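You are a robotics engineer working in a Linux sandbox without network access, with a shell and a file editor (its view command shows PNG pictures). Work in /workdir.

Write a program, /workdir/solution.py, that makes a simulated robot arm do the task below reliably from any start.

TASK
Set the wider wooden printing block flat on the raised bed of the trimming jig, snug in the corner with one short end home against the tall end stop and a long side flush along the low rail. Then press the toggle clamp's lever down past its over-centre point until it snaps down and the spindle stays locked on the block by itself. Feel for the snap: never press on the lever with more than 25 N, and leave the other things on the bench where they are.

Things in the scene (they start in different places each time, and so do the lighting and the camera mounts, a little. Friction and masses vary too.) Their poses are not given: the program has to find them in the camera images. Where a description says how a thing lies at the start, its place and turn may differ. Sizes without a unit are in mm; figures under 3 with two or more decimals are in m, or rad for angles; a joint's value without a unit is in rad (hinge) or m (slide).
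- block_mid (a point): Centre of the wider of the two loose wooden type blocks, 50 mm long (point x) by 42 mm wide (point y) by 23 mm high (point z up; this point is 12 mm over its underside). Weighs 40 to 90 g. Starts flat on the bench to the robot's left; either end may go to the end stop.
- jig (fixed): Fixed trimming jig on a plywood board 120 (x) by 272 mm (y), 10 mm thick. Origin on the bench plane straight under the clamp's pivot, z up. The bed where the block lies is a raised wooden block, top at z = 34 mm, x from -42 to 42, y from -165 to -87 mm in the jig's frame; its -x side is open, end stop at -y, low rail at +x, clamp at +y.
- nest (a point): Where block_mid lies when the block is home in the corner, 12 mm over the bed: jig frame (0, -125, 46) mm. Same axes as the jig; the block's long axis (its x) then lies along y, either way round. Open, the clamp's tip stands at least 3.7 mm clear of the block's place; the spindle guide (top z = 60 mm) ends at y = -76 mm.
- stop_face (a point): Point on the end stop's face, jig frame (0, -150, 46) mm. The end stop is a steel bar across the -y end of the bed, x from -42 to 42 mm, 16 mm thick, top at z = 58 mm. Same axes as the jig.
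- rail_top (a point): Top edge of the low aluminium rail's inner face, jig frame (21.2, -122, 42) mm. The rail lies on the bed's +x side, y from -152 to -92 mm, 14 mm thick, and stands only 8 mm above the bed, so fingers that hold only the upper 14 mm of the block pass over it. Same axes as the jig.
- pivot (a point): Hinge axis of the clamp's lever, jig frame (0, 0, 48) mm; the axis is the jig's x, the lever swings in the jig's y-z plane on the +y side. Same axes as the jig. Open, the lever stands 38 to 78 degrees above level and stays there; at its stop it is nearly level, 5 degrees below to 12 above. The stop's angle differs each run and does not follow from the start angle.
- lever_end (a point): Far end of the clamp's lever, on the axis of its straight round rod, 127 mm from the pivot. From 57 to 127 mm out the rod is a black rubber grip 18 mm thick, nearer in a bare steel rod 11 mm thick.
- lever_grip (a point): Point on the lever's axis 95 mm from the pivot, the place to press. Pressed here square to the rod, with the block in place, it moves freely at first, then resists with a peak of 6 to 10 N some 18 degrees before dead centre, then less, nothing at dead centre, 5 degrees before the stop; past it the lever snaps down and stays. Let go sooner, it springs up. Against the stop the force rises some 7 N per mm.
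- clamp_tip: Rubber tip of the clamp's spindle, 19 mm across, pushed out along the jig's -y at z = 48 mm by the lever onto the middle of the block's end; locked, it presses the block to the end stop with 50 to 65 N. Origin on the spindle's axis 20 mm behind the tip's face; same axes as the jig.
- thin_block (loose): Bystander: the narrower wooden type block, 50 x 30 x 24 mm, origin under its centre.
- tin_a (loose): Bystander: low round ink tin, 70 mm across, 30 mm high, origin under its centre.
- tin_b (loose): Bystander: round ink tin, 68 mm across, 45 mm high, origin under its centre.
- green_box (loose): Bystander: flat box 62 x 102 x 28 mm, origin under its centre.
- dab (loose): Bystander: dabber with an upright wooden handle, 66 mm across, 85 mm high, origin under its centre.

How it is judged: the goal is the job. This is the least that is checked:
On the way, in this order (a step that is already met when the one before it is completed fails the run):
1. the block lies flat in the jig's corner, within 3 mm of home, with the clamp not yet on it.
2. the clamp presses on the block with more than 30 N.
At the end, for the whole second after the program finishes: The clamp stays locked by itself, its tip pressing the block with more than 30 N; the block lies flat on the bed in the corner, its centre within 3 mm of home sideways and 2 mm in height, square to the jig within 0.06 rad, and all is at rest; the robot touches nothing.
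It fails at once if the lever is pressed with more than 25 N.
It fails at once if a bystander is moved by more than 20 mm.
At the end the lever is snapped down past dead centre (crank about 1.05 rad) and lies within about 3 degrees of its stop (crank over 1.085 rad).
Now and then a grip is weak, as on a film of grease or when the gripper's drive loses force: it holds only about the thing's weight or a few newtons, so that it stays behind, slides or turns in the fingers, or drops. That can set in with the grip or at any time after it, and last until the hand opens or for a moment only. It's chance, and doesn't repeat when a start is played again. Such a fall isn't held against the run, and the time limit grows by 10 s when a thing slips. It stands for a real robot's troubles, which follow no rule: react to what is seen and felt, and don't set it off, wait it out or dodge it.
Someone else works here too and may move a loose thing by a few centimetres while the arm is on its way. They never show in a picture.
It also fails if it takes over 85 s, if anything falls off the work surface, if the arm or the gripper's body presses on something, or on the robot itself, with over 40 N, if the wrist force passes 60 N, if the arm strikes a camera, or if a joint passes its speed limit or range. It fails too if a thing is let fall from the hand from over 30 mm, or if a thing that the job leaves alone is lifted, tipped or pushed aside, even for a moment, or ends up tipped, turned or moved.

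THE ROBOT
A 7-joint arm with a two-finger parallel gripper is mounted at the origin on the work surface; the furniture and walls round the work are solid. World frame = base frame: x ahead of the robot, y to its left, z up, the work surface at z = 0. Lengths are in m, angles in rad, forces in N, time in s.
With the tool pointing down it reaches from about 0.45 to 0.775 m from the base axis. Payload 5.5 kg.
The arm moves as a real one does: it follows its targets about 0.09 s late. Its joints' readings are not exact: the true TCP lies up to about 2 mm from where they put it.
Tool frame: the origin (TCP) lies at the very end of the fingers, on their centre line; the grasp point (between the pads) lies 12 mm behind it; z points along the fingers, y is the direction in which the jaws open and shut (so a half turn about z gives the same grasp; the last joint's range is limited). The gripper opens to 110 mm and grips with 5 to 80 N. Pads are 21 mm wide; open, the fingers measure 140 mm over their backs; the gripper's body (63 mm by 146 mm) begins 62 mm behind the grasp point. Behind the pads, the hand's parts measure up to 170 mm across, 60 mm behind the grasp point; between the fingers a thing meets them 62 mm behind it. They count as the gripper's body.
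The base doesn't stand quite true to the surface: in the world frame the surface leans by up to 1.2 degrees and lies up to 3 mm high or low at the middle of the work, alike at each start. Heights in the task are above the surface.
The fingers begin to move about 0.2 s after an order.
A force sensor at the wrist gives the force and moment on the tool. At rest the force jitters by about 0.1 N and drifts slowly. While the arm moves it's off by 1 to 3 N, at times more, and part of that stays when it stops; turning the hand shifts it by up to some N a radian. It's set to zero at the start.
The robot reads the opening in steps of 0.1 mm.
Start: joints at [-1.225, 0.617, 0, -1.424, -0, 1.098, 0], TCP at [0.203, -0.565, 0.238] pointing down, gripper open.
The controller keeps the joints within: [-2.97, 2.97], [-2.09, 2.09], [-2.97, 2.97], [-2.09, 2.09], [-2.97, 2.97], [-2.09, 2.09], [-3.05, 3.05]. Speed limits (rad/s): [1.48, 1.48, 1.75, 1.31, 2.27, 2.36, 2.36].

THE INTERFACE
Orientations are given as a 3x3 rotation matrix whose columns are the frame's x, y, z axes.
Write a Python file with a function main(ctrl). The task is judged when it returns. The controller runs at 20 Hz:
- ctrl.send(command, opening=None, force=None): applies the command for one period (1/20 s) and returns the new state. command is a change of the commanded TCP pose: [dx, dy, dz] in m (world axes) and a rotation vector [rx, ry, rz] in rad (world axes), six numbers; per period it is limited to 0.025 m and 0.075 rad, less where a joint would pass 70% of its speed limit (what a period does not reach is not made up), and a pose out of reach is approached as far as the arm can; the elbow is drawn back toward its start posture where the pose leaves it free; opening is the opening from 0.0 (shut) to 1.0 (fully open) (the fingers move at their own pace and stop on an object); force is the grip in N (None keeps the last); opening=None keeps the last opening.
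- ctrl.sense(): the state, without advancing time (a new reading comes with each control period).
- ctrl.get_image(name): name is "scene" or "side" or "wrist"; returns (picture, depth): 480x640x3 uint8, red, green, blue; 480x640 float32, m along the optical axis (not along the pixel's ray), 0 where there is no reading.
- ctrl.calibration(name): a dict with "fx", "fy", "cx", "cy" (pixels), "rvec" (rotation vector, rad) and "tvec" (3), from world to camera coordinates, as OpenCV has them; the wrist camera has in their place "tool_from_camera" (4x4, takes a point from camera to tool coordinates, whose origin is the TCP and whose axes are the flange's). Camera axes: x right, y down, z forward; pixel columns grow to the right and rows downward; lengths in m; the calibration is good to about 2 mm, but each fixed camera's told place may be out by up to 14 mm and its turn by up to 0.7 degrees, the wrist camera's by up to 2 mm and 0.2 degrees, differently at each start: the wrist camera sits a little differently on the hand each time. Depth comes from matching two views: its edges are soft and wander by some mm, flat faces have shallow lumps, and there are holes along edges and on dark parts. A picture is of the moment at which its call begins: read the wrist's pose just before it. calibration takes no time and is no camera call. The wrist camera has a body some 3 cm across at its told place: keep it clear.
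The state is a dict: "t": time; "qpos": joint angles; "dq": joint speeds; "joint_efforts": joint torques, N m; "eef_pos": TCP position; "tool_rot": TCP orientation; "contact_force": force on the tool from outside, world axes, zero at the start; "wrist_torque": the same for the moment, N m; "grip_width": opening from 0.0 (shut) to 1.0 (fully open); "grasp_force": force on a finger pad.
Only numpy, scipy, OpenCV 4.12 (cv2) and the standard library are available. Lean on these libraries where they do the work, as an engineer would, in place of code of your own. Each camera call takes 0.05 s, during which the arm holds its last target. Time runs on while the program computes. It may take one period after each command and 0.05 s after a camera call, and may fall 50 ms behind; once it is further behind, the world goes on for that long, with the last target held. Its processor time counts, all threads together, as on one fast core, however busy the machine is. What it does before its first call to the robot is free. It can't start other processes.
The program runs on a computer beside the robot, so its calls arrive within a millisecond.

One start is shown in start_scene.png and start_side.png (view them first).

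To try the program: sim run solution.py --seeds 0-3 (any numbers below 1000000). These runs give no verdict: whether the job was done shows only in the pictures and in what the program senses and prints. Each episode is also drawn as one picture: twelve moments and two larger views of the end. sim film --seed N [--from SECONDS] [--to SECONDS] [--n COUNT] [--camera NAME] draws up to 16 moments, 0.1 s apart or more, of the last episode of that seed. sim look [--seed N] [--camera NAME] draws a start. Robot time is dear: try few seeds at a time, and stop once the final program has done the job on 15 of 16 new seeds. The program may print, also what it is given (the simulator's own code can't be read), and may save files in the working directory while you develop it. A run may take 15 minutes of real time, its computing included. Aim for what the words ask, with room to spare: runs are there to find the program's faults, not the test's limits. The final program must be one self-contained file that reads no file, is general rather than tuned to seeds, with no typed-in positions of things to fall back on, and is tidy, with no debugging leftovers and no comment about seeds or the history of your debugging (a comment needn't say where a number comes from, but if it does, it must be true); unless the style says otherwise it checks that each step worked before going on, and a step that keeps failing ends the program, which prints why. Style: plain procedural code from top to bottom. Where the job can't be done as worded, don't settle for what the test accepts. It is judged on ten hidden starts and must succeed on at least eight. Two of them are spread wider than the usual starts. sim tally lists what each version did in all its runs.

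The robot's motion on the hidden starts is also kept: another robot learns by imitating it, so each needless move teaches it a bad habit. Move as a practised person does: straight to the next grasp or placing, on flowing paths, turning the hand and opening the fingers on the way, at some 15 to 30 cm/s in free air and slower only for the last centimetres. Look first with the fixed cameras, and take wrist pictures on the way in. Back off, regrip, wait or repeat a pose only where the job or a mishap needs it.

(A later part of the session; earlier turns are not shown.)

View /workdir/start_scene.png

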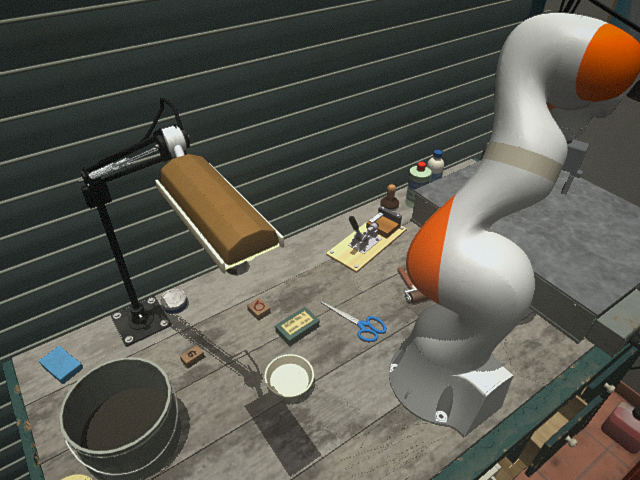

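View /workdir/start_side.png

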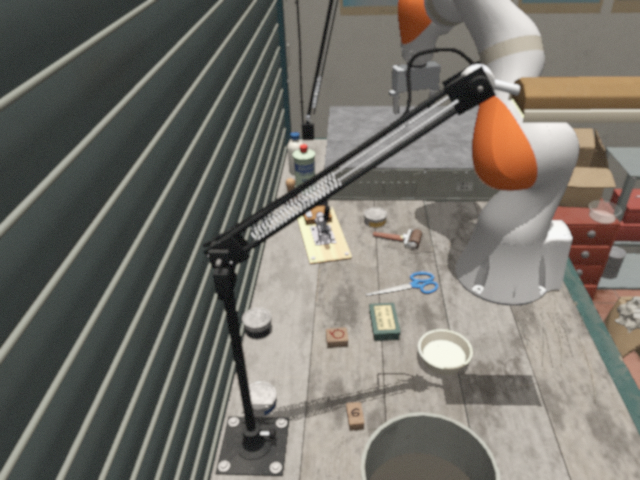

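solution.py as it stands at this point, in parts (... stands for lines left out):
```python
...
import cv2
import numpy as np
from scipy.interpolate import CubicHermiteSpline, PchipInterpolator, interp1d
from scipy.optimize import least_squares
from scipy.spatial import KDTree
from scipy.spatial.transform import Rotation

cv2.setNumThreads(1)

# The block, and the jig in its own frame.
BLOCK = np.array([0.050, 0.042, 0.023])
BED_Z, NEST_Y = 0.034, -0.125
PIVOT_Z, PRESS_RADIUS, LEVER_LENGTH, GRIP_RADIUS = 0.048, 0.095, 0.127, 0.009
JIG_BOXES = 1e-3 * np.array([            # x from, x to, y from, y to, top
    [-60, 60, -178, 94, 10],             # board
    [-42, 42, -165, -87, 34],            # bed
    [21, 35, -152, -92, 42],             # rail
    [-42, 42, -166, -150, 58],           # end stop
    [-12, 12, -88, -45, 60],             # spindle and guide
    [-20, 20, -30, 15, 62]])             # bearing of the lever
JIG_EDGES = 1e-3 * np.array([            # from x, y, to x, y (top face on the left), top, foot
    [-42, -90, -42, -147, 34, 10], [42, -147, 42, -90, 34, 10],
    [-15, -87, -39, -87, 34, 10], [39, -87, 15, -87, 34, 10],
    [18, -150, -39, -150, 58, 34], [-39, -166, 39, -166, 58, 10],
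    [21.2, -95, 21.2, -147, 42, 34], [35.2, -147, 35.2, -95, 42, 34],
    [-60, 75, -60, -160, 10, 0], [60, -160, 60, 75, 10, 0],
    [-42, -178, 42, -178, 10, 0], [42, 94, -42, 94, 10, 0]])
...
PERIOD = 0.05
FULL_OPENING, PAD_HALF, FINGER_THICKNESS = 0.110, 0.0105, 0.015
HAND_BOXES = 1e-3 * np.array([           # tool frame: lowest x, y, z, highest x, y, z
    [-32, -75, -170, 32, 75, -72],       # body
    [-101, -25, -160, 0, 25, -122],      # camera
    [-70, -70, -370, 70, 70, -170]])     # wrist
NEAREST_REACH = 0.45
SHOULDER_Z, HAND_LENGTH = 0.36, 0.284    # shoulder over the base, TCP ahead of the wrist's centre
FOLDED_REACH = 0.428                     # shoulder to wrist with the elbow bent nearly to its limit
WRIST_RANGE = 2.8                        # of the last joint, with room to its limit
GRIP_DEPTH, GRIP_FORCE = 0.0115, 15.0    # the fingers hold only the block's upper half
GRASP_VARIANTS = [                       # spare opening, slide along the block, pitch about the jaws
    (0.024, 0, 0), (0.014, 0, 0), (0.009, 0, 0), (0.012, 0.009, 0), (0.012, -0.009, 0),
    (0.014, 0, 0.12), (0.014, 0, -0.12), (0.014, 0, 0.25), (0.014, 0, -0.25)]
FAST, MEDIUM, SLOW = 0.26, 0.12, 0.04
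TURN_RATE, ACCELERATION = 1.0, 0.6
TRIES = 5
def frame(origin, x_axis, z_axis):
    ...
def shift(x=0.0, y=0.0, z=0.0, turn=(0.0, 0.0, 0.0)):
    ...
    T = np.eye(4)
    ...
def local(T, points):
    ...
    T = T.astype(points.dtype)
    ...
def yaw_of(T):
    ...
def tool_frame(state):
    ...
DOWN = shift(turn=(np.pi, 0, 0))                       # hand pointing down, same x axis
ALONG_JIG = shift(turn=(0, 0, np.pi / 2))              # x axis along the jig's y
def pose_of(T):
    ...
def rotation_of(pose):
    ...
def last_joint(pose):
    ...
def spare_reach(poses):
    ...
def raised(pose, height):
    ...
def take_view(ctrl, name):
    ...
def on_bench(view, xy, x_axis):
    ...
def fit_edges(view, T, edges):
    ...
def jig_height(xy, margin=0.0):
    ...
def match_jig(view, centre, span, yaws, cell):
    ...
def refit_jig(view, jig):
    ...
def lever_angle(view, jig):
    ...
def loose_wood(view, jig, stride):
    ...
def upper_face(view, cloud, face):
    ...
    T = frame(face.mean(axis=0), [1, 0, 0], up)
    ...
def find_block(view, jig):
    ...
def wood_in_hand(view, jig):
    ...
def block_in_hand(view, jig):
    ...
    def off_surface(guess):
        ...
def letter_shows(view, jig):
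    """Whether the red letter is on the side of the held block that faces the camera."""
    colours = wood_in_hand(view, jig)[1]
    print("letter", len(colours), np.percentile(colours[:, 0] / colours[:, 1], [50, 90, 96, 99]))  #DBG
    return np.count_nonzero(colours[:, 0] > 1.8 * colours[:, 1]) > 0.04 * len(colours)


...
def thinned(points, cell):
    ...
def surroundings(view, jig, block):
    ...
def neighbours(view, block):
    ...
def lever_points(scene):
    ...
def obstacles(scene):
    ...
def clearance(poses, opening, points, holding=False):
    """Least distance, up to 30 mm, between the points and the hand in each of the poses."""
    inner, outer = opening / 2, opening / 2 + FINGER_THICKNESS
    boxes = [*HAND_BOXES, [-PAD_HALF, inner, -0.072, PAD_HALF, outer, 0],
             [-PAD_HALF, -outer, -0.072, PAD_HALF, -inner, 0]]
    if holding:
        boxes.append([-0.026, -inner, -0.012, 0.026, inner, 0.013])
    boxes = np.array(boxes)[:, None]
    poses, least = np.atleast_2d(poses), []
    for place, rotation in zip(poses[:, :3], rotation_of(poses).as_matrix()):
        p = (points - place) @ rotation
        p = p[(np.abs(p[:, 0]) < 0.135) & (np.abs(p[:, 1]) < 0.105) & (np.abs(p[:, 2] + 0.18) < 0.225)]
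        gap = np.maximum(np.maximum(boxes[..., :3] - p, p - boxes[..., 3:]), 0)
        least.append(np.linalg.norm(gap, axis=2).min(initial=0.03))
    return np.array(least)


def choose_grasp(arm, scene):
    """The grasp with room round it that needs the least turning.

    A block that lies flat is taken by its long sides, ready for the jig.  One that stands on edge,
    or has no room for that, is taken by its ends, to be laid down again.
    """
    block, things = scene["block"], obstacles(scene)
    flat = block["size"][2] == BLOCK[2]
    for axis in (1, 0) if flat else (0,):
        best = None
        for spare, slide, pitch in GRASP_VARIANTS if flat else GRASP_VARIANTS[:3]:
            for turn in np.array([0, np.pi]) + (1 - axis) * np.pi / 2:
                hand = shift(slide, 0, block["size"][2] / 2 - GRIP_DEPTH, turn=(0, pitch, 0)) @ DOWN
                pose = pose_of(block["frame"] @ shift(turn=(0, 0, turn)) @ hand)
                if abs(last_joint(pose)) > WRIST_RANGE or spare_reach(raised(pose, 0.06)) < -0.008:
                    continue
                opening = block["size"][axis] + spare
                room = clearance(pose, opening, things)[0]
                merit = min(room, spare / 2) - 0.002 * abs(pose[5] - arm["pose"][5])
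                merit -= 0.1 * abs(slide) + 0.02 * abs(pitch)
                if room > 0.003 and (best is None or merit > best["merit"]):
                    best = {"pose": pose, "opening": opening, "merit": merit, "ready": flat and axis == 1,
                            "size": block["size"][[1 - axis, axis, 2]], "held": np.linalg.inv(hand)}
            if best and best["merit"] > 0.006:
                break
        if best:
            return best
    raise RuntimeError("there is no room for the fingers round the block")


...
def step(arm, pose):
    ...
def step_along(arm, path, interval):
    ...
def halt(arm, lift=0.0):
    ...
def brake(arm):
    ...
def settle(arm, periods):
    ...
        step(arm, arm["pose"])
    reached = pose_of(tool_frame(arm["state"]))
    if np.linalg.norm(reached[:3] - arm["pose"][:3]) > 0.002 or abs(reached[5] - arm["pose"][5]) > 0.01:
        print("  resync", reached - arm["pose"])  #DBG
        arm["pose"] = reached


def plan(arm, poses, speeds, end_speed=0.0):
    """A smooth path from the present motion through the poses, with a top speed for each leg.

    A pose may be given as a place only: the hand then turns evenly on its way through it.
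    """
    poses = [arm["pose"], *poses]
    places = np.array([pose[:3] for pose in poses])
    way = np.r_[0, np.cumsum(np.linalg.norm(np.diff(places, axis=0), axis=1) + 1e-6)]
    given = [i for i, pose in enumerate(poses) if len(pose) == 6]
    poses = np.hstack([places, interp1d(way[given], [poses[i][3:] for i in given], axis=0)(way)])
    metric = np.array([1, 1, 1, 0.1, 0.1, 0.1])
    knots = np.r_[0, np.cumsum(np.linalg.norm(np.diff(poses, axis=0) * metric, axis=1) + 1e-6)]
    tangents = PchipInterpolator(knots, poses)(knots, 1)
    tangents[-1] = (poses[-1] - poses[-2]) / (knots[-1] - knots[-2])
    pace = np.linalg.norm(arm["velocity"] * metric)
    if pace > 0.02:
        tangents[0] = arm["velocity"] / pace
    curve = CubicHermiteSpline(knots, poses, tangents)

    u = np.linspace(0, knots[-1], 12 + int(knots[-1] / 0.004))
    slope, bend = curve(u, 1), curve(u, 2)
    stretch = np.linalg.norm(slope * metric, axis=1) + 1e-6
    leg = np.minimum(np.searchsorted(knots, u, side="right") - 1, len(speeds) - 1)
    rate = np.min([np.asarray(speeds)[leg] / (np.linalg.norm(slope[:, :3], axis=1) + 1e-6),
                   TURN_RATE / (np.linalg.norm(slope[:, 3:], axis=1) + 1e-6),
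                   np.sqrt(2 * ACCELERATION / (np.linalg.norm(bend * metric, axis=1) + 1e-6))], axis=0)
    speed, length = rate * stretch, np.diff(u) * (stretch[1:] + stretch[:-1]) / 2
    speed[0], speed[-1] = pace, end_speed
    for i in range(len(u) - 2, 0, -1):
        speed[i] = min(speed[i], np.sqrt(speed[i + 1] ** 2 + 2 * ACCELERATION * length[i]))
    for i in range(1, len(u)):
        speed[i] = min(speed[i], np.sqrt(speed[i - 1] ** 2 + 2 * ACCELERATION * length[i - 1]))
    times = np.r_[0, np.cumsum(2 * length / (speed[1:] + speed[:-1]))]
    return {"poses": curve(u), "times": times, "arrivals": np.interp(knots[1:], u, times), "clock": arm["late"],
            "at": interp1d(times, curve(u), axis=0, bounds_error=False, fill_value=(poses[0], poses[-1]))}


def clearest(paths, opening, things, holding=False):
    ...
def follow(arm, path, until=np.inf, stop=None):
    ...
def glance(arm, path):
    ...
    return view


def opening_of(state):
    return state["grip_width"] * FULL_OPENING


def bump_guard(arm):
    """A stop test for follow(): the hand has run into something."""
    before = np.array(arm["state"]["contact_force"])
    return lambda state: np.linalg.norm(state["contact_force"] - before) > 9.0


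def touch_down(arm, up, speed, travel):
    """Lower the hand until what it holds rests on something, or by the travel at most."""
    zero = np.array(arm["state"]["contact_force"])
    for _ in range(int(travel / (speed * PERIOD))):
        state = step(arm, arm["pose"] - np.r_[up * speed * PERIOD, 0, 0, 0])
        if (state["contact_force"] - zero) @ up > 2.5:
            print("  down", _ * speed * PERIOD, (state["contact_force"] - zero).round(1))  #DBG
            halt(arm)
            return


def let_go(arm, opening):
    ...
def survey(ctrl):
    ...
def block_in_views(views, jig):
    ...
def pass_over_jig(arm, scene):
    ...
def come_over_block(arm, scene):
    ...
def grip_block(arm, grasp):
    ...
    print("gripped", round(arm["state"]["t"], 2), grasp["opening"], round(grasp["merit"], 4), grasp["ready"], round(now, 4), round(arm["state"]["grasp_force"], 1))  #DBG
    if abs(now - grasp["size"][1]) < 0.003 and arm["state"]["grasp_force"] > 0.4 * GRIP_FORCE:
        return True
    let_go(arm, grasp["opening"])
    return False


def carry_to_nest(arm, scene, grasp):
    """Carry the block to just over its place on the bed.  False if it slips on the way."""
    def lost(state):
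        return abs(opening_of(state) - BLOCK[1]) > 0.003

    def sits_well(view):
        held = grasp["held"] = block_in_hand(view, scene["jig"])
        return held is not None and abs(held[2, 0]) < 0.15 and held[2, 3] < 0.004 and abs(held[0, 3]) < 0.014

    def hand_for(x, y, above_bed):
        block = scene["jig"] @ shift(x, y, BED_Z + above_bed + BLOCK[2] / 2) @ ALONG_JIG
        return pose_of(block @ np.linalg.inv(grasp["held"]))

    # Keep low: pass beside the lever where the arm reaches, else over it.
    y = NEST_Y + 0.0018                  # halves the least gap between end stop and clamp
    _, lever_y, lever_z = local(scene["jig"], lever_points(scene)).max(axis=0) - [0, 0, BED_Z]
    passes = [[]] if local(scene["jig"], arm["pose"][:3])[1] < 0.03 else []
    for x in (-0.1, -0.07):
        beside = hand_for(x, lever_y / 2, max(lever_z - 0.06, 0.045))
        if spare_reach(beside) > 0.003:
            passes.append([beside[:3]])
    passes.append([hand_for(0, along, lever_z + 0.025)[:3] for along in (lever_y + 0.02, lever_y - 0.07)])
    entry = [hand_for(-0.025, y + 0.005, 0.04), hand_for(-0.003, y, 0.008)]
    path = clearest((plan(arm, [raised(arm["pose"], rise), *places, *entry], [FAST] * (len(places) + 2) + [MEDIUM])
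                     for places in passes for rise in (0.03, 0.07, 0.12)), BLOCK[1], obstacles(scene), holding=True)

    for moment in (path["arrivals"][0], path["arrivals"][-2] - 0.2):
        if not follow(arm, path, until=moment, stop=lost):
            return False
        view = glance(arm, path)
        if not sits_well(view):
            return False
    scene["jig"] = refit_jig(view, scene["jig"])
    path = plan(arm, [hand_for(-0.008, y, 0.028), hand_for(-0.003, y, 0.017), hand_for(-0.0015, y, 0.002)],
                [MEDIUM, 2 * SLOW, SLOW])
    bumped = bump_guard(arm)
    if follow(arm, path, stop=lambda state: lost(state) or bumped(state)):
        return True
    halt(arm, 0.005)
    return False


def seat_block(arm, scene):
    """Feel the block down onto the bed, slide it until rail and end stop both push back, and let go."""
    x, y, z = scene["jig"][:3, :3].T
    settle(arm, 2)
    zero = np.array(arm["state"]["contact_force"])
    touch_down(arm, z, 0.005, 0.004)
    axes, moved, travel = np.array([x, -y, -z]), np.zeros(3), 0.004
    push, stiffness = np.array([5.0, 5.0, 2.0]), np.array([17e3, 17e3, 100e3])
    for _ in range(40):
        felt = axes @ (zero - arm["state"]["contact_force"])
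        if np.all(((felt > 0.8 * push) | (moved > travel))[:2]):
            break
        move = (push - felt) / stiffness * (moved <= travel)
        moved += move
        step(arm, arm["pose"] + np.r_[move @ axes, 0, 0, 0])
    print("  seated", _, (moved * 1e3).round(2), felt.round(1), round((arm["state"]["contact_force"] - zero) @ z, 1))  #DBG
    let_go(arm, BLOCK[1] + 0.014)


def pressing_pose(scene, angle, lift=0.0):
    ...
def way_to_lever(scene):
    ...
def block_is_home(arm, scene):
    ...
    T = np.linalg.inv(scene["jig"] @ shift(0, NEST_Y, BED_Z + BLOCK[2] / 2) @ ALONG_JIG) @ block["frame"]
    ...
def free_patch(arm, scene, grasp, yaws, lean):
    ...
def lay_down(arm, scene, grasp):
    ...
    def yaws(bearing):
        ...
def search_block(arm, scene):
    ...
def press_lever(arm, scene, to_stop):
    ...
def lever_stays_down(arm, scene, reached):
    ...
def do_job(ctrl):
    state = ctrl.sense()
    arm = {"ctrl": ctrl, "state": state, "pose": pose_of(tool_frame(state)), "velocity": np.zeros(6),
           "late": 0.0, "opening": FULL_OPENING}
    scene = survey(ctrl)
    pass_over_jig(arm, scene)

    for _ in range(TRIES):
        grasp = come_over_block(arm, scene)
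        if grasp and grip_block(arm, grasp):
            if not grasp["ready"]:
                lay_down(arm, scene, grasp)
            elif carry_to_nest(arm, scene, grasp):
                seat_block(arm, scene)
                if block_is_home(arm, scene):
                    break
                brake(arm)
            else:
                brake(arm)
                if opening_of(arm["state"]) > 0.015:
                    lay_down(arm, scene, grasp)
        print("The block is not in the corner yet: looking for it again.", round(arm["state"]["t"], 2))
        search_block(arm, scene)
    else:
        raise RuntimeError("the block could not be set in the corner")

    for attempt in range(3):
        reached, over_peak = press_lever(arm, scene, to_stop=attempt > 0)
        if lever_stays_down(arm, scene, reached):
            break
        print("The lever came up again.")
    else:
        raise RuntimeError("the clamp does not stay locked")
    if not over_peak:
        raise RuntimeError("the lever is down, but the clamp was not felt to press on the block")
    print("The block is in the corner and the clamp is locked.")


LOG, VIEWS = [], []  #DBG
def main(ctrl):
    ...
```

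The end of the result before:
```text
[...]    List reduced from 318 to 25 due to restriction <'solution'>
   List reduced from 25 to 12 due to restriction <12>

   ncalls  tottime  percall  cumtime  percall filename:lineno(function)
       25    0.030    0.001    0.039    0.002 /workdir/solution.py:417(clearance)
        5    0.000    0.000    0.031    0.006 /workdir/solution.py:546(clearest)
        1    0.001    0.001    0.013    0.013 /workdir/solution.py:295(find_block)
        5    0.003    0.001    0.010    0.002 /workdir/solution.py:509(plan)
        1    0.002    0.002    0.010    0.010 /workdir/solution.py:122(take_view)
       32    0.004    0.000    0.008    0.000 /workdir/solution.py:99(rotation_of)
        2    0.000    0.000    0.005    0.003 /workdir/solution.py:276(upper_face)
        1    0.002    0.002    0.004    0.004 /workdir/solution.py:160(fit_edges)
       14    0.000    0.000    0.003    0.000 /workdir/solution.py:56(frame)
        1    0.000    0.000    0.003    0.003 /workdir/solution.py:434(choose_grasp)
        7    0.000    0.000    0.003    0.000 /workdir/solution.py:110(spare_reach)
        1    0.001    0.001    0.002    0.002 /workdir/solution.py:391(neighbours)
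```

```bash
cd /workdir; python3 - <<'E'
s=open('solution.py').read()
def rep(a,b):
    global s
    assert s.count(a)==1,(a,s.count(a)); s=s.replace(a,b)
def span(a,b,new):
    global s
    i=s.index(a);j=s.index(b,i);s=s[:i]+new+s[j:]
rep("> 1.8 * colours","> 1.55 * colours")
span('    boxes = np.array(boxes)[:, None]','\n\ndef choose_grasp','''    boxes, poses = np.array(boxes, np.float32)[..., None], np.atleast_2d(poses)
    near = np.all((points > poses[:, :3].min(axis=0) - [0.35, 0.35, 0.05])
                  & (points < poses[:, :3].max(axis=0) + [0.35, 0.35, 0.42]), axis=1)
    points, least = np.ascontiguousarray(points[near].T, np.float32), []
    for place, rotation in zip(poses[:, :3].astype(np.float32), rotation_of(poses).as_matrix().astype(np.float32)):
        p = rotation.T @ (points - place[:, None])
        p = p.compress((np.abs(p[0]) < 0.135) & (np.abs(p[1]) < 0.105) & (np.abs(p[2] + 0.18) < 0.225), axis=1)
        gap = np.maximum(np.maximum(boxes[:, :3] - p, p - boxes[:, 3:]), 0)
        least.append(np.sqrt(np.sum(gap ** 2, axis=1).min(initial=0.03 ** 2)))
    return np.array(least)
''')
span('def bump_guard','def touch_down','''def bump_guard(arm):
    """A stop test for follow(): the hand has come down on something."""
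    before = arm["state"]["contact_force"][2]
    return lambda state: state["contact_force"][2] - before > 9.0


''')
span('def carry_to_nest','def seat_block','''def block_lost(state):
    return abs(opening_of(state) - BLOCK[1]) > 0.003


def sits_well(view, scene, grasp):
    """Measure how the block sits in the fingers.  True if it can be placed like that."""
    held = grasp["held"] = block_in_hand(view, scene["jig"])
    return held is not None and abs(held[2, 0]) < 0.15 and held[2, 3] < 0.006 and abs(held[0, 3]) < 0.014


def placing_pose(scene, grasp, x, y, above_bed):
    """Pose that holds the block square to the jig at the given place over it."""
    block = scene["jig"] @ shift(x, y, BED_Z + above_bed + BLOCK[2] / 2) @ ALONG_JIG
    return pose_of(block @ np.linalg.inv(grasp["held"]))


def carry_to_nest(arm, scene, grasp):
    """Carry the block to the bed, keeping low: beside the lever where the arm reaches, else over it.

    False if the block slips on the way.
    """
    _, lever_y, lever_z = local(scene["jig"], lever_points(scene)).max(axis=0) - [0, 0, BED_Z]
    passes = [[]] if local(scene["jig"], arm["pose"][:3])[1] < 0.03 else []
    for x in (-0.1, -0.07):
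        beside = placing_pose(scene, grasp, x, lever_y / 2, max(lever_z - 0.06, 0.045))
        if spare_reach(beside) > 0.003:
            passes.append([beside[:3]])
    passes.append([placing_pose(scene, grasp, 0, y, lever_z + 0.025)[:3] for y in (lever_y + 0.02, lever_y - 0.07)])
    entry = [placing_pose(scene, grasp, -0.025, ENTRY_Y + 0.005, 0.04),
             placing_pose(scene, grasp, -0.003, ENTRY_Y, 0.008)]
    paths = (plan(arm, [raised(arm["pose"], rise), *places, *entry], [FAST] * (len(places) + 2) + [MEDIUM])
             for places in passes for rise in (0.03, 0.07, 0.12))
    path = clearest(paths, BLOCK[1], obstacles(scene), holding=True)

    # Look at the block once it is lifted, and at both block and bed on arriving.
    for moment in (path["arrivals"][0], path["arrivals"][-2] - 0.2):
        if not follow(arm, path, until=moment, stop=block_lost):
            return False
        view = glance(arm, path)
        if not sits_well(view, scene, grasp):
            return False
    scene["jig"] = refit_jig(view, scene["jig"])
    return True


def lower_into_nest(arm, scene, grasp):
    """Lower the block between end stop and clamp to just over the bed.  False if it slips or bumps."""
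    bumped = bump_guard(arm)
    for _ in range(TRIES):
        grip = arm["state"]["grasp_force"]
        legs = [(placing_pose(scene, grasp, x, ENTRY_Y, height), speed) for x, height, speed in
                ((-0.008, 0.028, MEDIUM), (-0.003, 0.017, 2 * SLOW), (-0.0015, 0.002, SLOW))]
        legs = [leg for leg in legs[:-1] if leg[0][2] < arm["pose"][2] - 0.003] + legs[-1:]
        path = plan(arm, *zip(*legs))
        if follow(arm, path, stop=lambda state: block_lost(state) or bumped(state)
                  or abs(state["grasp_force"] - grip) > 0.4 * GRIP_FORCE):
            return True
        # If only the grip faltered, see where the block sits now and go on from there.
        if block_lost(arm["state"]) or bumped(arm["state"]) or not sits_well(glance(arm, path), scene, grasp):
            break
    halt(arm, 0.005)
    return False


''')
rep("elif carry_to_nest(arm, scene, grasp):","elif carry_to_nest(arm, scene, grasp) and lower_into_nest(arm, scene, grasp):")
rep("BED_Z, NEST_Y = 0.034, -0.125\n","BED_Z, NEST_Y = 0.034, -0.125\nENTRY_Y = NEST_Y + 0.0018                # halves the least gap between end stop and open clamp\n")
rep('''again.", round(arm["state"]["t"], 2))''','''again.")''')
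rep('''def plan(arm, poses, speeds, end_speed=0.0):''','''def plan(arm, poses, speeds, end_speed=0.0):''')
open('dev.py','w').write(s)
E
cat > strip.sh <<'E'
grep -v '#DBG' dev.py | python3 -c "
import sys,re; print(re.sub(r'\n{4,}','\n\n\n',sys.stdin.read()),end='')" > solution.py
E
sh strip.sh; cat solution.py; awk 'length>120' solution.py
```

```text
"""Lay the wider type block in the corner of the trimming jig and lock the toggle clamp on it.

The fixed cameras find the jig and the block roughly, wrist pictures taken on the way fix them
exactly, and the wrist force seats the block and feels the lever snap.  Units: m, rad, N, s.
"""
import cv2
import numpy as np
from scipy.interpolate import CubicHermiteSpline, PchipInterpolator, interp1d
from scipy.optimize import least_squares
from scipy.spatial import KDTree
from scipy.spatial.transform import Rotation

cv2.setNumThreads(1)

# The block, and the jig in its own frame.
BLOCK = np.array([0.050, 0.042, 0.023])
BED_Z, NEST_Y = 0.034, -0.125
ENTRY_Y = NEST_Y + 0.0018                # halves the least gap between end stop and open clamp
PIVOT_Z, PRESS_RADIUS, LEVER_LENGTH, GRIP_RADIUS = 0.048, 0.095, 0.127, 0.009
JIG_BOXES = 1e-3 * np.array([            # x from, x to, y from, y to, top
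    [-60, 60, -178, 94, 10],             # board
    [-42, 42, -165, -87, 34],            # bed
    [21, 35, -152, -92, 42],             # rail
    [-42, 42, -166, -150, 58],           # end stop
    [-12, 12, -88, -45, 60],             # spindle and guide
    [-20, 20, -30, 15, 62]])             # bearing of the lever
JIG_EDGES = 1e-3 * np.array([            # from x, y, to x, y (top face on the left), top, foot
    [-42, -90, -42, -147, 34, 10], [42, -147, 42, -90, 34, 10],
    [-15, -87, -39, -87, 34, 10], [39, -87, 15, -87, 34, 10],
    [18, -150, -39, -150, 58, 34], [-39, -166, 39, -166, 58, 10],
    [21.2, -95, 21.2, -147, 42, 34], [35.2, -147, 35.2, -95, 42, 34],
    [-60, 75, -60, -160, 10, 0], [60, -160, 60, 75, 10, 0],
    [-42, -178, 42, -178, 10, 0], [42, 94, -42, 94, 10, 0]])

# The robot.
PERIOD = 0.05
FULL_OPENING, PAD_HALF, FINGER_THICKNESS = 0.110, 0.0105, 0.015
HAND_BOXES = 1e-3 * np.array([           # tool frame: lowest x, y, z, highest x, y, z
    [-32, -75, -170, 32, 75, -72],       # body
    [-101, -25, -160, 0, 25, -122],      # camera
    [-70, -70, -370, 70, 70, -170]])     # wrist
NEAREST_REACH = 0.45
SHOULDER_Z, HAND_LENGTH = 0.36, 0.284    # shoulder over the base, TCP ahead of the wrist's centre
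FOLDED_REACH = 0.428                     # shoulder to wrist with the elbow bent nearly to its limit
WRIST_RANGE = 2.8                        # of the last joint, with room to its limit
GRIP_DEPTH, GRIP_FORCE = 0.0115, 15.0    # the fingers hold only the block's upper half
GRASP_VARIANTS = [                       # spare opening, slide along the block, pitch about the jaws
    (0.024, 0, 0), (0.014, 0, 0), (0.009, 0, 0), (0.012, 0.009, 0), (0.012, -0.009, 0),
    (0.014, 0, 0.12), (0.014, 0, -0.12), (0.014, 0, 0.25), (0.014, 0, -0.25)]
FAST, MEDIUM, SLOW = 0.26, 0.12, 0.04
TURN_RATE, ACCELERATION = 1.0, 0.6
TRIES = 5


# ---------------------------------------------------------------- frames

def frame(origin, x_axis, z_axis):
    """4x4 frame with the given z axis and its x axis as near to x_axis as that allows."""
    z = np.asarray(z_axis) / np.linalg.norm(z_axis)
    y = np.cross(z, x_axis)
    y /= np.linalg.norm(y)
    return np.vstack([np.column_stack([np.cross(y, z), y, z, origin]), [0, 0, 0, 1]])


def shift(x=0.0, y=0.0, z=0.0, turn=(0.0, 0.0, 0.0)):
    """4x4 frame from an offset and a rotation vector."""
    T = np.eye(4)
    T[:3, :3] = Rotation.from_rotvec(turn).as_matrix()
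    T[:3, 3] = x, y, z
    return T


def local(T, points):
    """World points in the frame T."""
    T = T.astype(points.dtype)
    return (points - T[:3, 3]) @ T[:3, :3]


def yaw_of(T):
    return np.arctan2(T[1, 0], T[0, 0])


def tool_frame(state):
    return frame(state["eef_pos"], state["tool_rot"][:, 0], state["tool_rot"][:, 2])


DOWN = shift(turn=(np.pi, 0, 0))                       # hand pointing down, same x axis
ALONG_JIG = shift(turn=(0, 0, np.pi / 2))              # x axis along the jig's y


def pose_of(T):
    """Tool frame as x, y, z, two angles of lean, and a yaw that the last joint can reach."""
    axis = np.cross([0, 0, -1], T[:3, 2])
    lean = axis / np.sinc(np.arccos(np.clip(-T[2, 2], -1, 1)) / np.pi)
    bearing = np.arctan2(T[1, 3], T[0, 3])
    yaw = bearing + (yaw_of(shift(turn=-lean) @ T) - bearing) % (2 * np.pi)
    return np.r_[T[:3, 3], lean[:2], yaw]


def rotation_of(pose):
    """Tool orientation of one pose or of a row of poses."""
    lean = Rotation.from_rotvec(pose[..., 3:] * [1, 1, 0])
    return lean * Rotation.from_rotvec(pose[..., 3:] * [0, 0, 1]) * Rotation.from_matrix(DOWN[:3, :3])


def last_joint(pose):
    """Angle of the last joint with the hand pointing down."""
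    return np.arctan2(pose[1], pose[0]) + np.pi - pose[5]


def spare_reach(poses):
    """How much nearer to the shoulder the wrist could still come in each of the poses."""
    wrist = poses[..., :3] - rotation_of(poses).apply([0, 0, HAND_LENGTH])
    return np.linalg.norm(wrist - [0, 0, SHOULDER_Z], axis=-1) - FOLDED_REACH


def raised(pose, height):
    return pose + [0, 0, height, 0, 0, 0]


# ---------------------------------------------------------------- seeing

def take_view(ctrl, name):
    """One picture as world points, with the bench's frame and each pixel's height above it."""
    tool = tool_frame(ctrl.sense())
    rgb, depth = ctrl.get_image(name)
    cal = ctrl.calibration(name)
    if name == "wrist":
        camera = tool @ np.asarray(cal["tool_from_camera"])
    else:
        camera = np.linalg.inv(shift(*np.ravel(cal["tvec"]), turn=np.ravel(cal["rvec"])))
    smooth = cv2.morphologyEx(depth, cv2.MORPH_GRADIENT, np.ones((3, 3))) < 0.02 * depth
    depth = np.where(depth > 0, depth, np.float32(np.nan))
    u = ((np.arange(depth.shape[1]) - cal["cx"]) / cal["fx"]).astype(np.float32)
    v = ((np.arange(depth.shape[0]) - cal["cy"]) / cal["fy"]).astype(np.float32)
    points = cv2.transform(cv2.merge([depth * u, depth * v[:, None], depth]), camera[:3])

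    sample = points[::8, ::8].reshape(-1, 3)
    near = (np.abs(sample[:, 2]) < 0.05) & (np.hypot(sample[:, 0], sample[:, 1]) < 0.9)
    sample = sample[near]
    if len(sample) < 200:
        raise RuntimeError(f"the {name} camera does not see the bench")
    rows = np.column_stack([sample[:, :2], np.ones(len(sample))])
    plane = np.array([0.0, 0.0, np.percentile(sample[:, 2], 30)])
    for tolerance in (0.012, 0.007, 0.004, 0.003, 0.003):
        flat = np.abs(sample[:, 2] - rows @ plane) < tolerance
        plane = np.linalg.lstsq(rows[flat], sample[flat, 2], rcond=None)[0]
    bench = frame([0, 0, plane[2]], [1, 0, 0], [-plane[0], -plane[1], 1])
    return {"rgb": rgb, "white": np.median(rgb[::8, ::8].reshape(-1, 3)[near][flat], axis=0),
            "points": points, "smooth": smooth, "bench": bench,
            "height": cv2.transform(points, np.linalg.inv(bench)[2:3]),
            "camera": camera, "cal": cal, "tool": tool, "wrist": name == "wrist"}


def on_bench(view, xy, x_axis):
    """Frame on this view's bench plane at the world place xy."""
    origin, normal = view["bench"][:3, 3], view["bench"][:3, 2]
    return frame([xy[0], xy[1], origin[2] - normal[:2] @ xy / normal[2]], x_axis, normal)


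def fit_edges(view, T, edges):
    """Slide and turn T in its own plane until the height steps in view lie on the given edges.

    Returns the frame and whether the steps that were found fix it in both directions.
    """
    ends = edges[:, :4].reshape(-1, 2, 2)
    spots = np.linspace(ends[:, 0], ends[:, 1], 14, axis=1).reshape(-1, 2)
    along = ends[:, 1] - ends[:, 0]
    out = np.repeat(along[:, ::-1] * [1, -1] / np.linalg.norm(along, axis=1)[:, None], 14, axis=0)
    top, foot = np.repeat(edges[:, 4], 14), np.repeat(edges[:, 5], 14)
    middle, index, cal = (top + foot) / 2, np.arange(len(spots)), view["cal"]
    rows = np.column_stack([out, spots[:, 0] * out[:, 1] - spots[:, 1] * out[:, 0]])
    height = cv2.transform(view["points"], np.linalg.inv(T)[2:3])
    for reach in (0.010, 0.006, 0.004, 0.004):
        # A wall that faces the camera is crossed at half height, a hidden one at its top edge.
        facing = np.sum((local(T, view["camera"][:3, 3])[:2] - spots) * out, axis=1) > 0
        across = np.linspace(-reach, reach, 33)
        probes = np.dstack([spots[:, None] + across[:, None] * out[:, None],
                            np.repeat(np.where(facing, middle, top)[:, None], 33, axis=1)])
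        rays = local(np.linalg.inv(T) @ view["camera"], probes)
        pixels = rays[..., :2] / rays[..., 2:] * [cal["fx"], cal["fy"]] + [cal["cx"], cal["cy"]]
        drop = cv2.remap(height, pixels.astype(np.float32), None, cv2.INTER_LINEAR,
                         borderValue=np.nan) - middle[:, None]
        first = np.argmax(drop < 0, axis=1)
        last = np.where((drop >= 0) & (np.arange(33) < first[:, None]), np.arange(33), 0).max(axis=1)
        highest = np.nan_to_num(drop, nan=-1).max(axis=1) + middle
        good = (first > 0) & (first - last < 7) & (drop[index, last] >= 0)
        good &= np.abs(highest - top) < 0.004
        high, low = drop[index, last][good], drop[index, first][good]
        error = across[last[good]] + (across[first[good]] - across[last[good]]) * high / (high - low)
        weight = np.ones(len(error))
        for _ in range(4):
            normal = (rows[good].T * weight) @ rows[good] + np.diag([0.1, 0.1, 1e-5])
            move = np.linalg.solve(normal, rows[good].T @ (weight * error))
            weight = 1 / (1 + ((error - rows[good] @ move) / 0.001) ** 2)
        T = T @ shift(move[0], move[1], turn=(0, 0, move[2]))
    return T, min(normal[0, 0], normal[1, 1]) > 4 and weight.mean() > 0.6


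def jig_height(xy, margin=0.0):
    """Height of the jig without its lever at the given places in its frame."""
    height = np.zeros(xy.shape[:-1], np.float32)
    for x0, x1, y0, y1, top in JIG_BOXES:
        height[(np.abs(xy[..., 0] - (x0 + x1) / 2) < (x1 - x0) / 2 + margin)
               & (np.abs(xy[..., 1] - (y0 + y1) / 2) < (y1 - y0) / 2 + margin)] = top
    return height


def match_jig(view, centre, span, yaws, cell):
    """Best match of the jig's heights to the bench seen from above: a score up to 1 and its frame.

    The nest is sought within span of centre.
    """
    size = int(2 * (span + 0.3) / cell)
    corner = np.asarray(centre) - span - 0.3
    stride = 3 if view["wrist"] else 2
    height = view["height"][::stride, ::stride]
    seen = height < 0.07
    cells = np.round((view["points"][::stride, ::stride, :2][seen] - corner) / cell).astype(int)
    inside = np.all((cells >= 0) & (cells < size), axis=1)
    chart = np.full((size, size), np.nan, np.float32)
    chart[tuple(cells[inside].T)] = height[seen][inside]

    # Try the nest on every cell that is as high as the bed.
    places = np.argwhere(np.abs(chart - BED_Z) < 0.006)
    places = places[np.all(np.abs(places * cell + corner - centre) < span, axis=1)]
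    if len(places) == 0:
        return 0.0, None
    spots = np.mgrid[-0.072:0.073:0.012, -0.19:0.11:0.0105].reshape(2, -1).T
    model = jig_height(spots)
    weight = np.where(model > 0.02, 2, 1).astype(np.float32)
    best = (-1.0, None, None)
    for yaw in yaws:
        offsets = np.round((spots - [0, NEST_Y]) @ shift(turn=(0, 0, yaw))[:2, :2].T / cell).astype(int)
        miss = np.abs(chart.ravel()[(places @ [size, 1])[:, None] + offsets @ [size, 1]] - model)
        scores = np.fmax(1 - miss / np.float32(0.008), 0) @ weight / weight.sum()
        if scores.max() > best[0]:
            best = scores.max(), yaw, places[scores.argmax()] * cell + corner
    score, yaw, xy = best
    return score, on_bench(view, xy, [np.cos(yaw), np.sin(yaw), 0]) @ shift(y=-NEST_Y)


def refit_jig(view, jig):
    """The jig's frame made more exact from a close view of its bed."""
    p = local(jig, view["points"][::4, ::4].reshape(-1, 3))
    miss = (p[:, 2] - jig_height(p[:, :2]))[(p[:, 2] > BED_Z - 0.004) & (np.abs(p[:, 1] - NEST_Y) < 0.04)]
    miss = miss[np.abs(miss) < 0.004]
    if len(miss) > 50:
        jig = jig @ shift(z=np.median(miss))
    fitted, fixed = fit_edges(view, jig, JIG_EDGES)
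    return fitted if fixed else jig


def lever_angle(view, jig):
    """Angle of the lever above level, or None if too little of it shows."""
    p = local(jig, view["points"][::2, ::2][view["height"][::2, ::2] > 0.03]) - [0, 0, PIVOT_Z]
    out = np.hypot(p[:, 1], p[:, 2])
    keep = (np.abs(p[:, 0]) < 0.010) & (p[:, 1] > -0.005) & (out > 0.03) & (out < 0.12)
    thin = 1 + np.count_nonzero(keep) // 600
    p, out = p[keep][::thin], out[keep][::thin]
    angles = np.radians(np.arange(-12, 90, 0.5))[:, None]
    above = p[:, 2] * np.cos(angles) - p[:, 1] * np.sin(angles)
    miss = np.hypot(above, p[:, 0]) - np.where(out > 0.057, GRIP_RADIUS, 0.0055)
    votes = np.sum(np.exp(-(miss / 0.0015) ** 2) * (above > -0.003), axis=1)
    return angles[votes.argmax(), 0] if votes.max() > 50 else None


def loose_wood(view, jig, stride):
    """Mask of the pixels on brown or red things that stand above both bench and jig."""
    points, height = view["points"][::stride, ::stride], view["height"][::stride, ::stride]
    red, green, blue = cv2.split(view["rgb"][::stride, ::stride] / view["white"].astype(np.float32))
    wood = (height > 0.012) & (red > 1.2 * blue) & (red > 1.1 * green)
    wood[wood] = height[wood] > jig_height(local(jig, points[wood])[:, :2], 0.001) + 0.008
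    return wood


def upper_face(view, cloud, face):
    """Frame in the middle of a blob's upper face, x along its longer side, and the two side lengths."""
    up = view["bench"][:3, 2]
    T = frame(face.mean(axis=0), [1, 0, 0], up)
    if view["wrist"]:                    # sharp enough to tell whether the face leans
        for band in (0.003, 0.002, 0.002, 0.002):
            T = frame(face.mean(axis=0), [1, 0, 0], np.linalg.eigh(np.cov(face.T))[1][:, 0])
            on_plane = np.abs(local(T, cloud)[:, 2]) < band
            face = cloud[on_plane] if np.count_nonzero(on_plane) > 10 else face
        lean = T[:3, 2] @ up
        T = frame(T[:3, 3], [1, 0, 0], up if abs(lean) > np.cos(0.06) else T[:3, 2] * np.copysign(1, lean))
    eye = local(T, view["camera"][:3, 3])
    rays = local(T, face) - eye
    flat = (eye - rays * eye[2] / rays[:, 2:])[:, :2]
    middle, _, degrees = cv2.minAreaRect(flat.astype(np.float32))
    sides = np.sqrt(12) * np.std(flat @ shift(turn=(0, 0, np.radians(degrees)))[:2, :2], axis=0)
    return T @ shift(*middle, turn=(0, 0, np.radians(degrees + 90 * (sides[1] > sides[0])))), np.sort(sides)[::-1]


def find_block(view, jig):
    """The wide block in this view, or None.

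    Gives a frame at its centre (z through the upper face, x along that face's longer side),
    its size along these axes, and the misfit between that size and what was seen.
    """
    if view["wrist"]:
        stride, least_misfit, sizes = 2, 0.006, (BLOCK, BLOCK[[0, 2, 1]], BLOCK[[1, 2, 0]])
    else:
        stride, least_misfit, sizes = 1, 0.009, (BLOCK,)
    points, height = view["points"][::stride, ::stride], view["height"][::stride, ::stride]
< truncated lines 307-664 >
...ide, 0.035)))
        path = clearest((plan(arm, [raised(pose, rise), pose], [FAST, MEDIUM if rise < 0.05 else FAST])
                         for rise in rises), grasp["opening"], obstacles(scene))
        # Look as the block comes into view, again in case it is moved, and last just over it.
        off = np.linalg.norm((path["poses"] - pose) * [1, 1, 0, 0.04, 0.04, 0.04], axis=1)
        first = path["times"][np.argmax(off < 0.085)]
        last = path["times"][np.argmax((off < 0.004) & (path["poses"][:, 2] < pose[2] + 0.045))]
        moment = max(first, 0.25)
        follow(arm, path, until=(moment if moment < last - 0.15 else last) - PERIOD)
        view = glance(arm, path)
        block = find_block(view, scene["jig"])
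        if block:
            scene.update(block=block, beside=thinned(np.vstack([scene["beside"], neighbours(view, block)]), 0.005))
            grasp = choose_grasp(arm, scene)
            arm["opening"] = grasp["opening"]
    else:
        return None
    return grasp if block else None


def grip_block(arm, grasp):
    """Go down the last centimetres and shut the fingers.  True if they hold the block firmly."""
    pose, arm["opening"] = grasp["pose"], grasp["opening"]
    path = plan(arm, [raised(pose, 0.6 * (arm["pose"][2] - pose[2])), pose], [MEDIUM, 2 * SLOW])
    if not follow(arm, path, until=path["arrivals"][1] - 0.1, stop=bump_guard(arm)):
        halt(arm, 0.005)
        return False
    arm["opening"] = 0.0
    follow(arm, path)
    for _ in range(25):
        before, now = opening_of(arm["state"]), opening_of(step(arm, arm["pose"]))
        if now < grasp["opening"] - 0.003 and abs(now - before) < 0.0003:
            break
    settle(arm, 0)
    if abs(now - grasp["size"][1]) < 0.003 and arm["state"]["grasp_force"] > 0.4 * GRIP_FORCE:
        return True
    let_go(arm, grasp["opening"])
    return False


def block_lost(state):
    return abs(opening_of(state) - BLOCK[1]) > 0.003


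def sits_well(view, scene, grasp):
    """Measure how the block sits in the fingers.  True if it can be placed like that."""
    held = grasp["held"] = block_in_hand(view, scene["jig"])
    return held is not None and abs(held[2, 0]) < 0.15 and held[2, 3] < 0.006 and abs(held[0, 3]) < 0.014


def placing_pose(scene, grasp, x, y, above_bed):
    """Pose that holds the block square to the jig at the given place over it."""
    block = scene["jig"] @ shift(x, y, BED_Z + above_bed + BLOCK[2] / 2) @ ALONG_JIG
    return pose_of(block @ np.linalg.inv(grasp["held"]))


def carry_to_nest(arm, scene, grasp):
    """Carry the block to the bed, keeping low: beside the lever where the arm reaches, else over it.

    False if the block slips on the way.
    """
    _, lever_y, lever_z = local(scene["jig"], lever_points(scene)).max(axis=0) - [0, 0, BED_Z]
    passes = [[]] if local(scene["jig"], arm["pose"][:3])[1] < 0.03 else []
    for x in (-0.1, -0.07):
        beside = placing_pose(scene, grasp, x, lever_y / 2, max(lever_z - 0.06, 0.045))
        if spare_reach(beside) > 0.003:
            passes.append([beside[:3]])
    passes.append([placing_pose(scene, grasp, 0, y, lever_z + 0.025)[:3] for y in (lever_y + 0.02, lever_y - 0.07)])
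    entry = [placing_pose(scene, grasp, -0.025, ENTRY_Y + 0.005, 0.04),
             placing_pose(scene, grasp, -0.003, ENTRY_Y, 0.008)]
    paths = (plan(arm, [raised(arm["pose"], rise), *places, *entry], [FAST] * (len(places) + 2) + [MEDIUM])
             for places in passes for rise in (0.03, 0.07, 0.12))
    path = clearest(paths, BLOCK[1], obstacles(scene), holding=True)

    # Look at the block once it is lifted, and at both block and bed on arriving.
    for moment in (path["arrivals"][0], path["arrivals"][-2] - 0.2):
        if not follow(arm, path, until=moment, stop=block_lost):
            return False
        view = glance(arm, path)
        if not sits_well(view, scene, grasp):
            return False
    scene["jig"] = refit_jig(view, scene["jig"])
    return True


def lower_into_nest(arm, scene, grasp):
    """Lower the block between end stop and clamp to just over the bed.  False if it slips or bumps."""
    bumped = bump_guard(arm)
    for _ in range(TRIES):
        grip = arm["state"]["grasp_force"]
        legs = [(placing_pose(scene, grasp, x, ENTRY_Y, height), speed) for x, height, speed in
                ((-0.008, 0.028, MEDIUM), (-0.003, 0.017, 2 * SLOW), (-0.0015, 0.002, SLOW))]
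        legs = [leg for leg in legs[:-1] if leg[0][2] < arm["pose"][2] - 0.003] + legs[-1:]
        path = plan(arm, *zip(*legs))
        if follow(arm, path, stop=lambda state: block_lost(state) or bumped(state)
                  or abs(state["grasp_force"] - grip) > 0.4 * GRIP_FORCE):
            return True
        # If only the grip faltered, see where the block sits now and go on from there.
        if block_lost(arm["state"]) or bumped(arm["state"]) or not sits_well(glance(arm, path), scene, grasp):
            break
    halt(arm, 0.005)
    return False


def seat_block(arm, scene):
    """Feel the block down onto the bed, slide it until rail and end stop both push back, and let go."""
    x, y, z = scene["jig"][:3, :3].T
    settle(arm, 2)
    zero = np.array(arm["state"]["contact_force"])
    touch_down(arm, z, 0.005, 0.004)
    axes, moved, travel = np.array([x, -y, -z]), np.zeros(3), 0.004
    push, stiffness = np.array([5.0, 5.0, 2.0]), np.array([17e3, 17e3, 100e3])
    for _ in range(40):
        felt = axes @ (zero - arm["state"]["contact_force"])
        if np.all(((felt > 0.8 * push) | (moved > travel))[:2]):
            break
        move = (push - felt) / stiffness * (moved <= travel)
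        moved += move
        step(arm, arm["pose"] + np.r_[move @ axes, 0, 0, 0])
    let_go(arm, BLOCK[1] + 0.014)


def pressing_pose(scene, angle, lift=0.0):
    """Pose in which the shut fingers' front edge lies on the lever's grip at the given angle."""
    edge = shift(z=PIVOT_Z, turn=(angle, 0, 0)) @ [0, PRESS_RADIUS, GRIP_RADIUS + lift, 1]
    return pose_of(scene["jig"] @ shift(0, edge[1] - PAD_HALF, edge[2]) @ ALONG_JIG @ DOWN)


def way_to_lever(scene):
    return [pressing_pose(scene, scene["lever"], lift) for lift in (0.02, 0.004)]


def block_is_home(arm, scene):
    """Rise from the nest toward the lever, and check on the way that the block lies in the corner."""
    path = plan(arm, [raised(arm["pose"], 0.05), *way_to_lever(scene)], [FAST, FAST, MEDIUM])
    follow(arm, path, until=path["arrivals"][0] - 0.1)
    block = find_block(glance(arm, path), scene["jig"])
    if block is None or block["size"][2] != BLOCK[2]:
        return False
    T = np.linalg.inv(scene["jig"] @ shift(0, NEST_Y, BED_Z + BLOCK[2] / 2) @ ALONG_JIG) @ block["frame"]
    gaps = T[:2, 3]                      # to the end stop and to the rail
    return gaps.max() < 0.0015 and np.abs(T[:3, 3]).max() < 0.004 and abs(T[1, 0]) < 0.04 and T[2, 2] > 0.999


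def free_patch(arm, scene, grasp, yaws, lean):
    """The nearest pose, in one of the yaws, in which the held block just rests on bare bench."""
    jig, things = scene["jig"], np.vstack([obstacles(scene), scene["around"]])
    spots = local(jig, scene["bare"]) * [1, 1, 0]
    spots = local(np.linalg.inv(jig), spots[jig_height(spots[:, :2], 0.06) == 0])
    spots = spots[np.abs(np.hypot(spots[:, 0], spots[:, 1]) - NEAREST_REACH - 0.08) < 0.075]
    spots = spots[KDTree(things[things[:, 2] < 0.3, :2]).query(spots[:, :2])[0] > 0.065]
    spots = thinned(spots, 0.03)
    corners = grasp["size"] * (np.indices((2, 2, 2)).reshape(3, -1).T - 0.5)
    corners = local(np.linalg.inv(DOWN @ shift(turn=(0, lean, 0)) @ grasp["held"]), corners)
    for spot in spots[np.argsort(np.linalg.norm(spots - arm["pose"][:3], axis=1))]:
        for yaw in yaws(np.arctan2(spot[1], spot[0])):
            pose = pose_of(frame(spot, [np.cos(yaw), np.sin(yaw), 0], jig[:3, 2])
                           @ shift(z=-corners[:, 2].min()) @ DOWN @ shift(turn=(0, lean, 0)))
            if (abs(last_joint(pose)) < WRIST_RANGE - abs(lean) and spare_reach(pose) > 0.02
                    and clearance(pose, grasp["opening"], things)[0] > 0.025):
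                return pose, things
    raise RuntimeError("there is no free patch of bench to lay the block on")


def lay_down(arm, scene, grasp):
    """Put the held block flat on a free patch of bench.  One held on edge is tipped over, letter up."""
    view, now = take_view(arm["ctrl"], "wrist"), arm["pose"][5]
    lean, doubt = 0.0, 0.006
    if grasp["size"][2] != BLOCK[2]:
        lean = -0.75 if letter_shows(view, scene["jig"]) else 0.75
    elif grasp["ready"]:
        grasp["held"] = block_in_hand(view, scene["jig"])
        if grasp["held"] is None:
            grasp["held"], doubt = DOWN, 0.04

    def yaws(bearing):
        """The arm can lean the hand sideways only; upright, any yaw will do."""
        options = bearing + np.array([0.5, 1.5]) * np.pi if lean else now + np.arange(-2, 3) * np.pi / 4
        return sorted(options, key=lambda yaw: abs(yaw - now))

    pose, things = free_patch(arm, scene, grasp, yaws, lean)
    pose = raised(pose, doubt)
    tops = max(arm["pose"][2], pose[2]) + np.array([0.025, 0.06, 0.1, 0.15, 0.2])
    path = clearest((plan(arm, [raised(arm["pose"], top - arm["pose"][2]), raised(pose, top - pose[2]), pose],
                          [FAST, FAST, MEDIUM]) for top in tops), grasp["size"][1], things, holding=True)
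    if follow(arm, path, stop=lambda state: opening_of(state) < 0.015):
        settle(arm, 2)
        touch_down(arm, scene["jig"][:3, 2], 0.01, doubt + 0.004)
        let_go(arm, grasp["size"][1] + 0.02)
        settle(arm, 5)
    else:
        brake(arm)


def search_block(arm, scene):
    """Find the block again: from above where the hand is, then further round."""
    here, things = arm["pose"].copy(), obstacles(scene)
    places = [[*here[:2], here[2] if here[2] > 0.1 else 0.13], [*here[:2], 0.24], (scene["jig"] @ [0, -0.08, 0.24, 1])[:3],
              (scene["jig"] @ [0, 0.15, 0.24, 1])[:3], scene["block"]["frame"][:3, 3] + [0, 0, 0.16]]
    for place in places:
        pose = np.r_[place, 0, 0, here[5]]
        pose[:2] *= max(1, NEAREST_REACH / np.hypot(*pose[:2]))
        pose[5] += last_joint(pose) - np.clip(last_joint(pose), -WRIST_RANGE, WRIST_RANGE)
        if clearance(pose, FULL_OPENING, things)[0] < 0.02:
            continue
        climb = pose[2] - arm["pose"][2]
        routes = [[raised(arm["pose"], share * climb), pose] for share in (0.4, 0.9)] if climb > 0.01 else [[pose]]
        path = clearest((plan(arm, route, [FAST, FAST]) for route in routes), opening_of(arm["state"]), things)
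        follow(arm, path, stop=lambda state: state["eef_pos"][2] > 0.08)
        arm["opening"] = FULL_OPENING
        follow(arm, path)
        let_go(arm, FULL_OPENING)
        settle(arm, 2)
        view = glance(arm, path)
        block = (find_block(view, scene["jig"])
                 or block_in_views([take_view(arm["ctrl"], name) for name in ("scene", "side")], scene["jig"]))
        if block:
            scene["block"] = block
            return
    raise RuntimeError("the block is nowhere to be seen")


def press_lever(arm, scene, to_stop):
    """Press the lever down along its arc until it is felt to snap away, or to meet its stop.

    Gives the angle that the fingers reached, and whether the force rose and fell as it does
    when the spindle presses on the block.
    """
    arm["opening"] = 0.0
    follow(arm, plan(arm, way_to_lever(scene), [FAST, 2 * SLOW], end_speed=SLOW))
    zero = np.array(arm["state"]["contact_force"])
    angle, speed = scene["lever"] + 0.004 / PRESS_RADIUS, SLOW
    felt, peak, valley = [], 0.0, np.inf
    while angle > np.radians(-8):
        past_peak = valley < np.inf
        wanted = 0.012 if past_peak or angle < np.radians(14) else 0.03 if angle < np.radians(42) else 0.07
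        speed += np.clip(wanted - speed, -0.01, 0.005)
        angle -= speed * PERIOD / PRESS_RADIUS
        state = step(arm, pressing_pose(scene, angle))
        square = scene["jig"][:3, :3] @ [0, -np.sin(angle), np.cos(angle)]
        force = (state["contact_force"] - zero) @ square
        felt.append(force)
        if force > (17.0 if to_stop else 14.5) or force > valley + 4.0:
            halt(arm)
            break
        steady = np.median(felt[-3:])
        peak = max(peak, steady) if angle < np.radians(40) else peak
        if peak > 4.0 and steady < 0.65 * peak:
            valley = min(valley, steady)
        # Past dead centre the lever has run ahead: the force is gone, and stays so for 2 degrees.
        if not to_stop and past_peak and steady < 0.3 * peak and np.median(felt[-8:-5]) - steady < 0.4:
            break
    return angle, valley < np.inf


def lever_stays_down(arm, scene, reached):
    """Lift the hand off the lever, and check on the way that the lever does not follow it."""
    path = plan(arm, [raised(arm["pose"], 0.08)], [FAST])
    follow(arm, path, until=path["arrivals"][0] - 0.25)
    lever = lever_angle(glance(arm, path), scene["jig"])
    follow(arm, path)
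    if lever is None:
        raise RuntimeError("the wrist camera cannot make out the lever")
    scene["lever"] = lever
    return lever < min(reached + np.radians(4), np.radians(15))


def do_job(ctrl):
    state = ctrl.sense()
    arm = {"ctrl": ctrl, "state": state, "pose": pose_of(tool_frame(state)), "velocity": np.zeros(6),
           "late": 0.0, "opening": FULL_OPENING}
    scene = survey(ctrl)
    pass_over_jig(arm, scene)

    for _ in range(TRIES):
        grasp = come_over_block(arm, scene)
        if grasp and grip_block(arm, grasp):
            if not grasp["ready"]:
                lay_down(arm, scene, grasp)
            elif carry_to_nest(arm, scene, grasp) and lower_into_nest(arm, scene, grasp):
                seat_block(arm, scene)
                if block_is_home(arm, scene):
                    break
                brake(arm)
            else:
                brake(arm)
                if opening_of(arm["state"]) > 0.015:
                    lay_down(arm, scene, grasp)
        print("The block is not in the corner yet: looking for it again.")
        search_block(arm, scene)
    else:
        raise RuntimeError("the block could not be set in the corner")

    for attempt in range(3):
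        reached, over_peak = press_lever(arm, scene, to_stop=attempt > 0)
        if lever_stays_down(arm, scene, reached):
            break
        print("The lever came up again.")
    else:
        raise RuntimeError("the clamp does not stay locked")
    if not over_peak:
        raise RuntimeError("the lever is down, but the clamp was not felt to press on the block")
    print("The block is in the corner and the clamp is locked.")


def main(ctrl):
    try:
        do_job(ctrl)
    except RuntimeError as reason:
        print("Stopped:", reason)
    places = [[*here[:2], here[2] if here[2] > 0.1 else 0.13], [*here[:2], 0.24], (scene["jig"] @ [0, -0.08, 0.24, 1])[:3],
```

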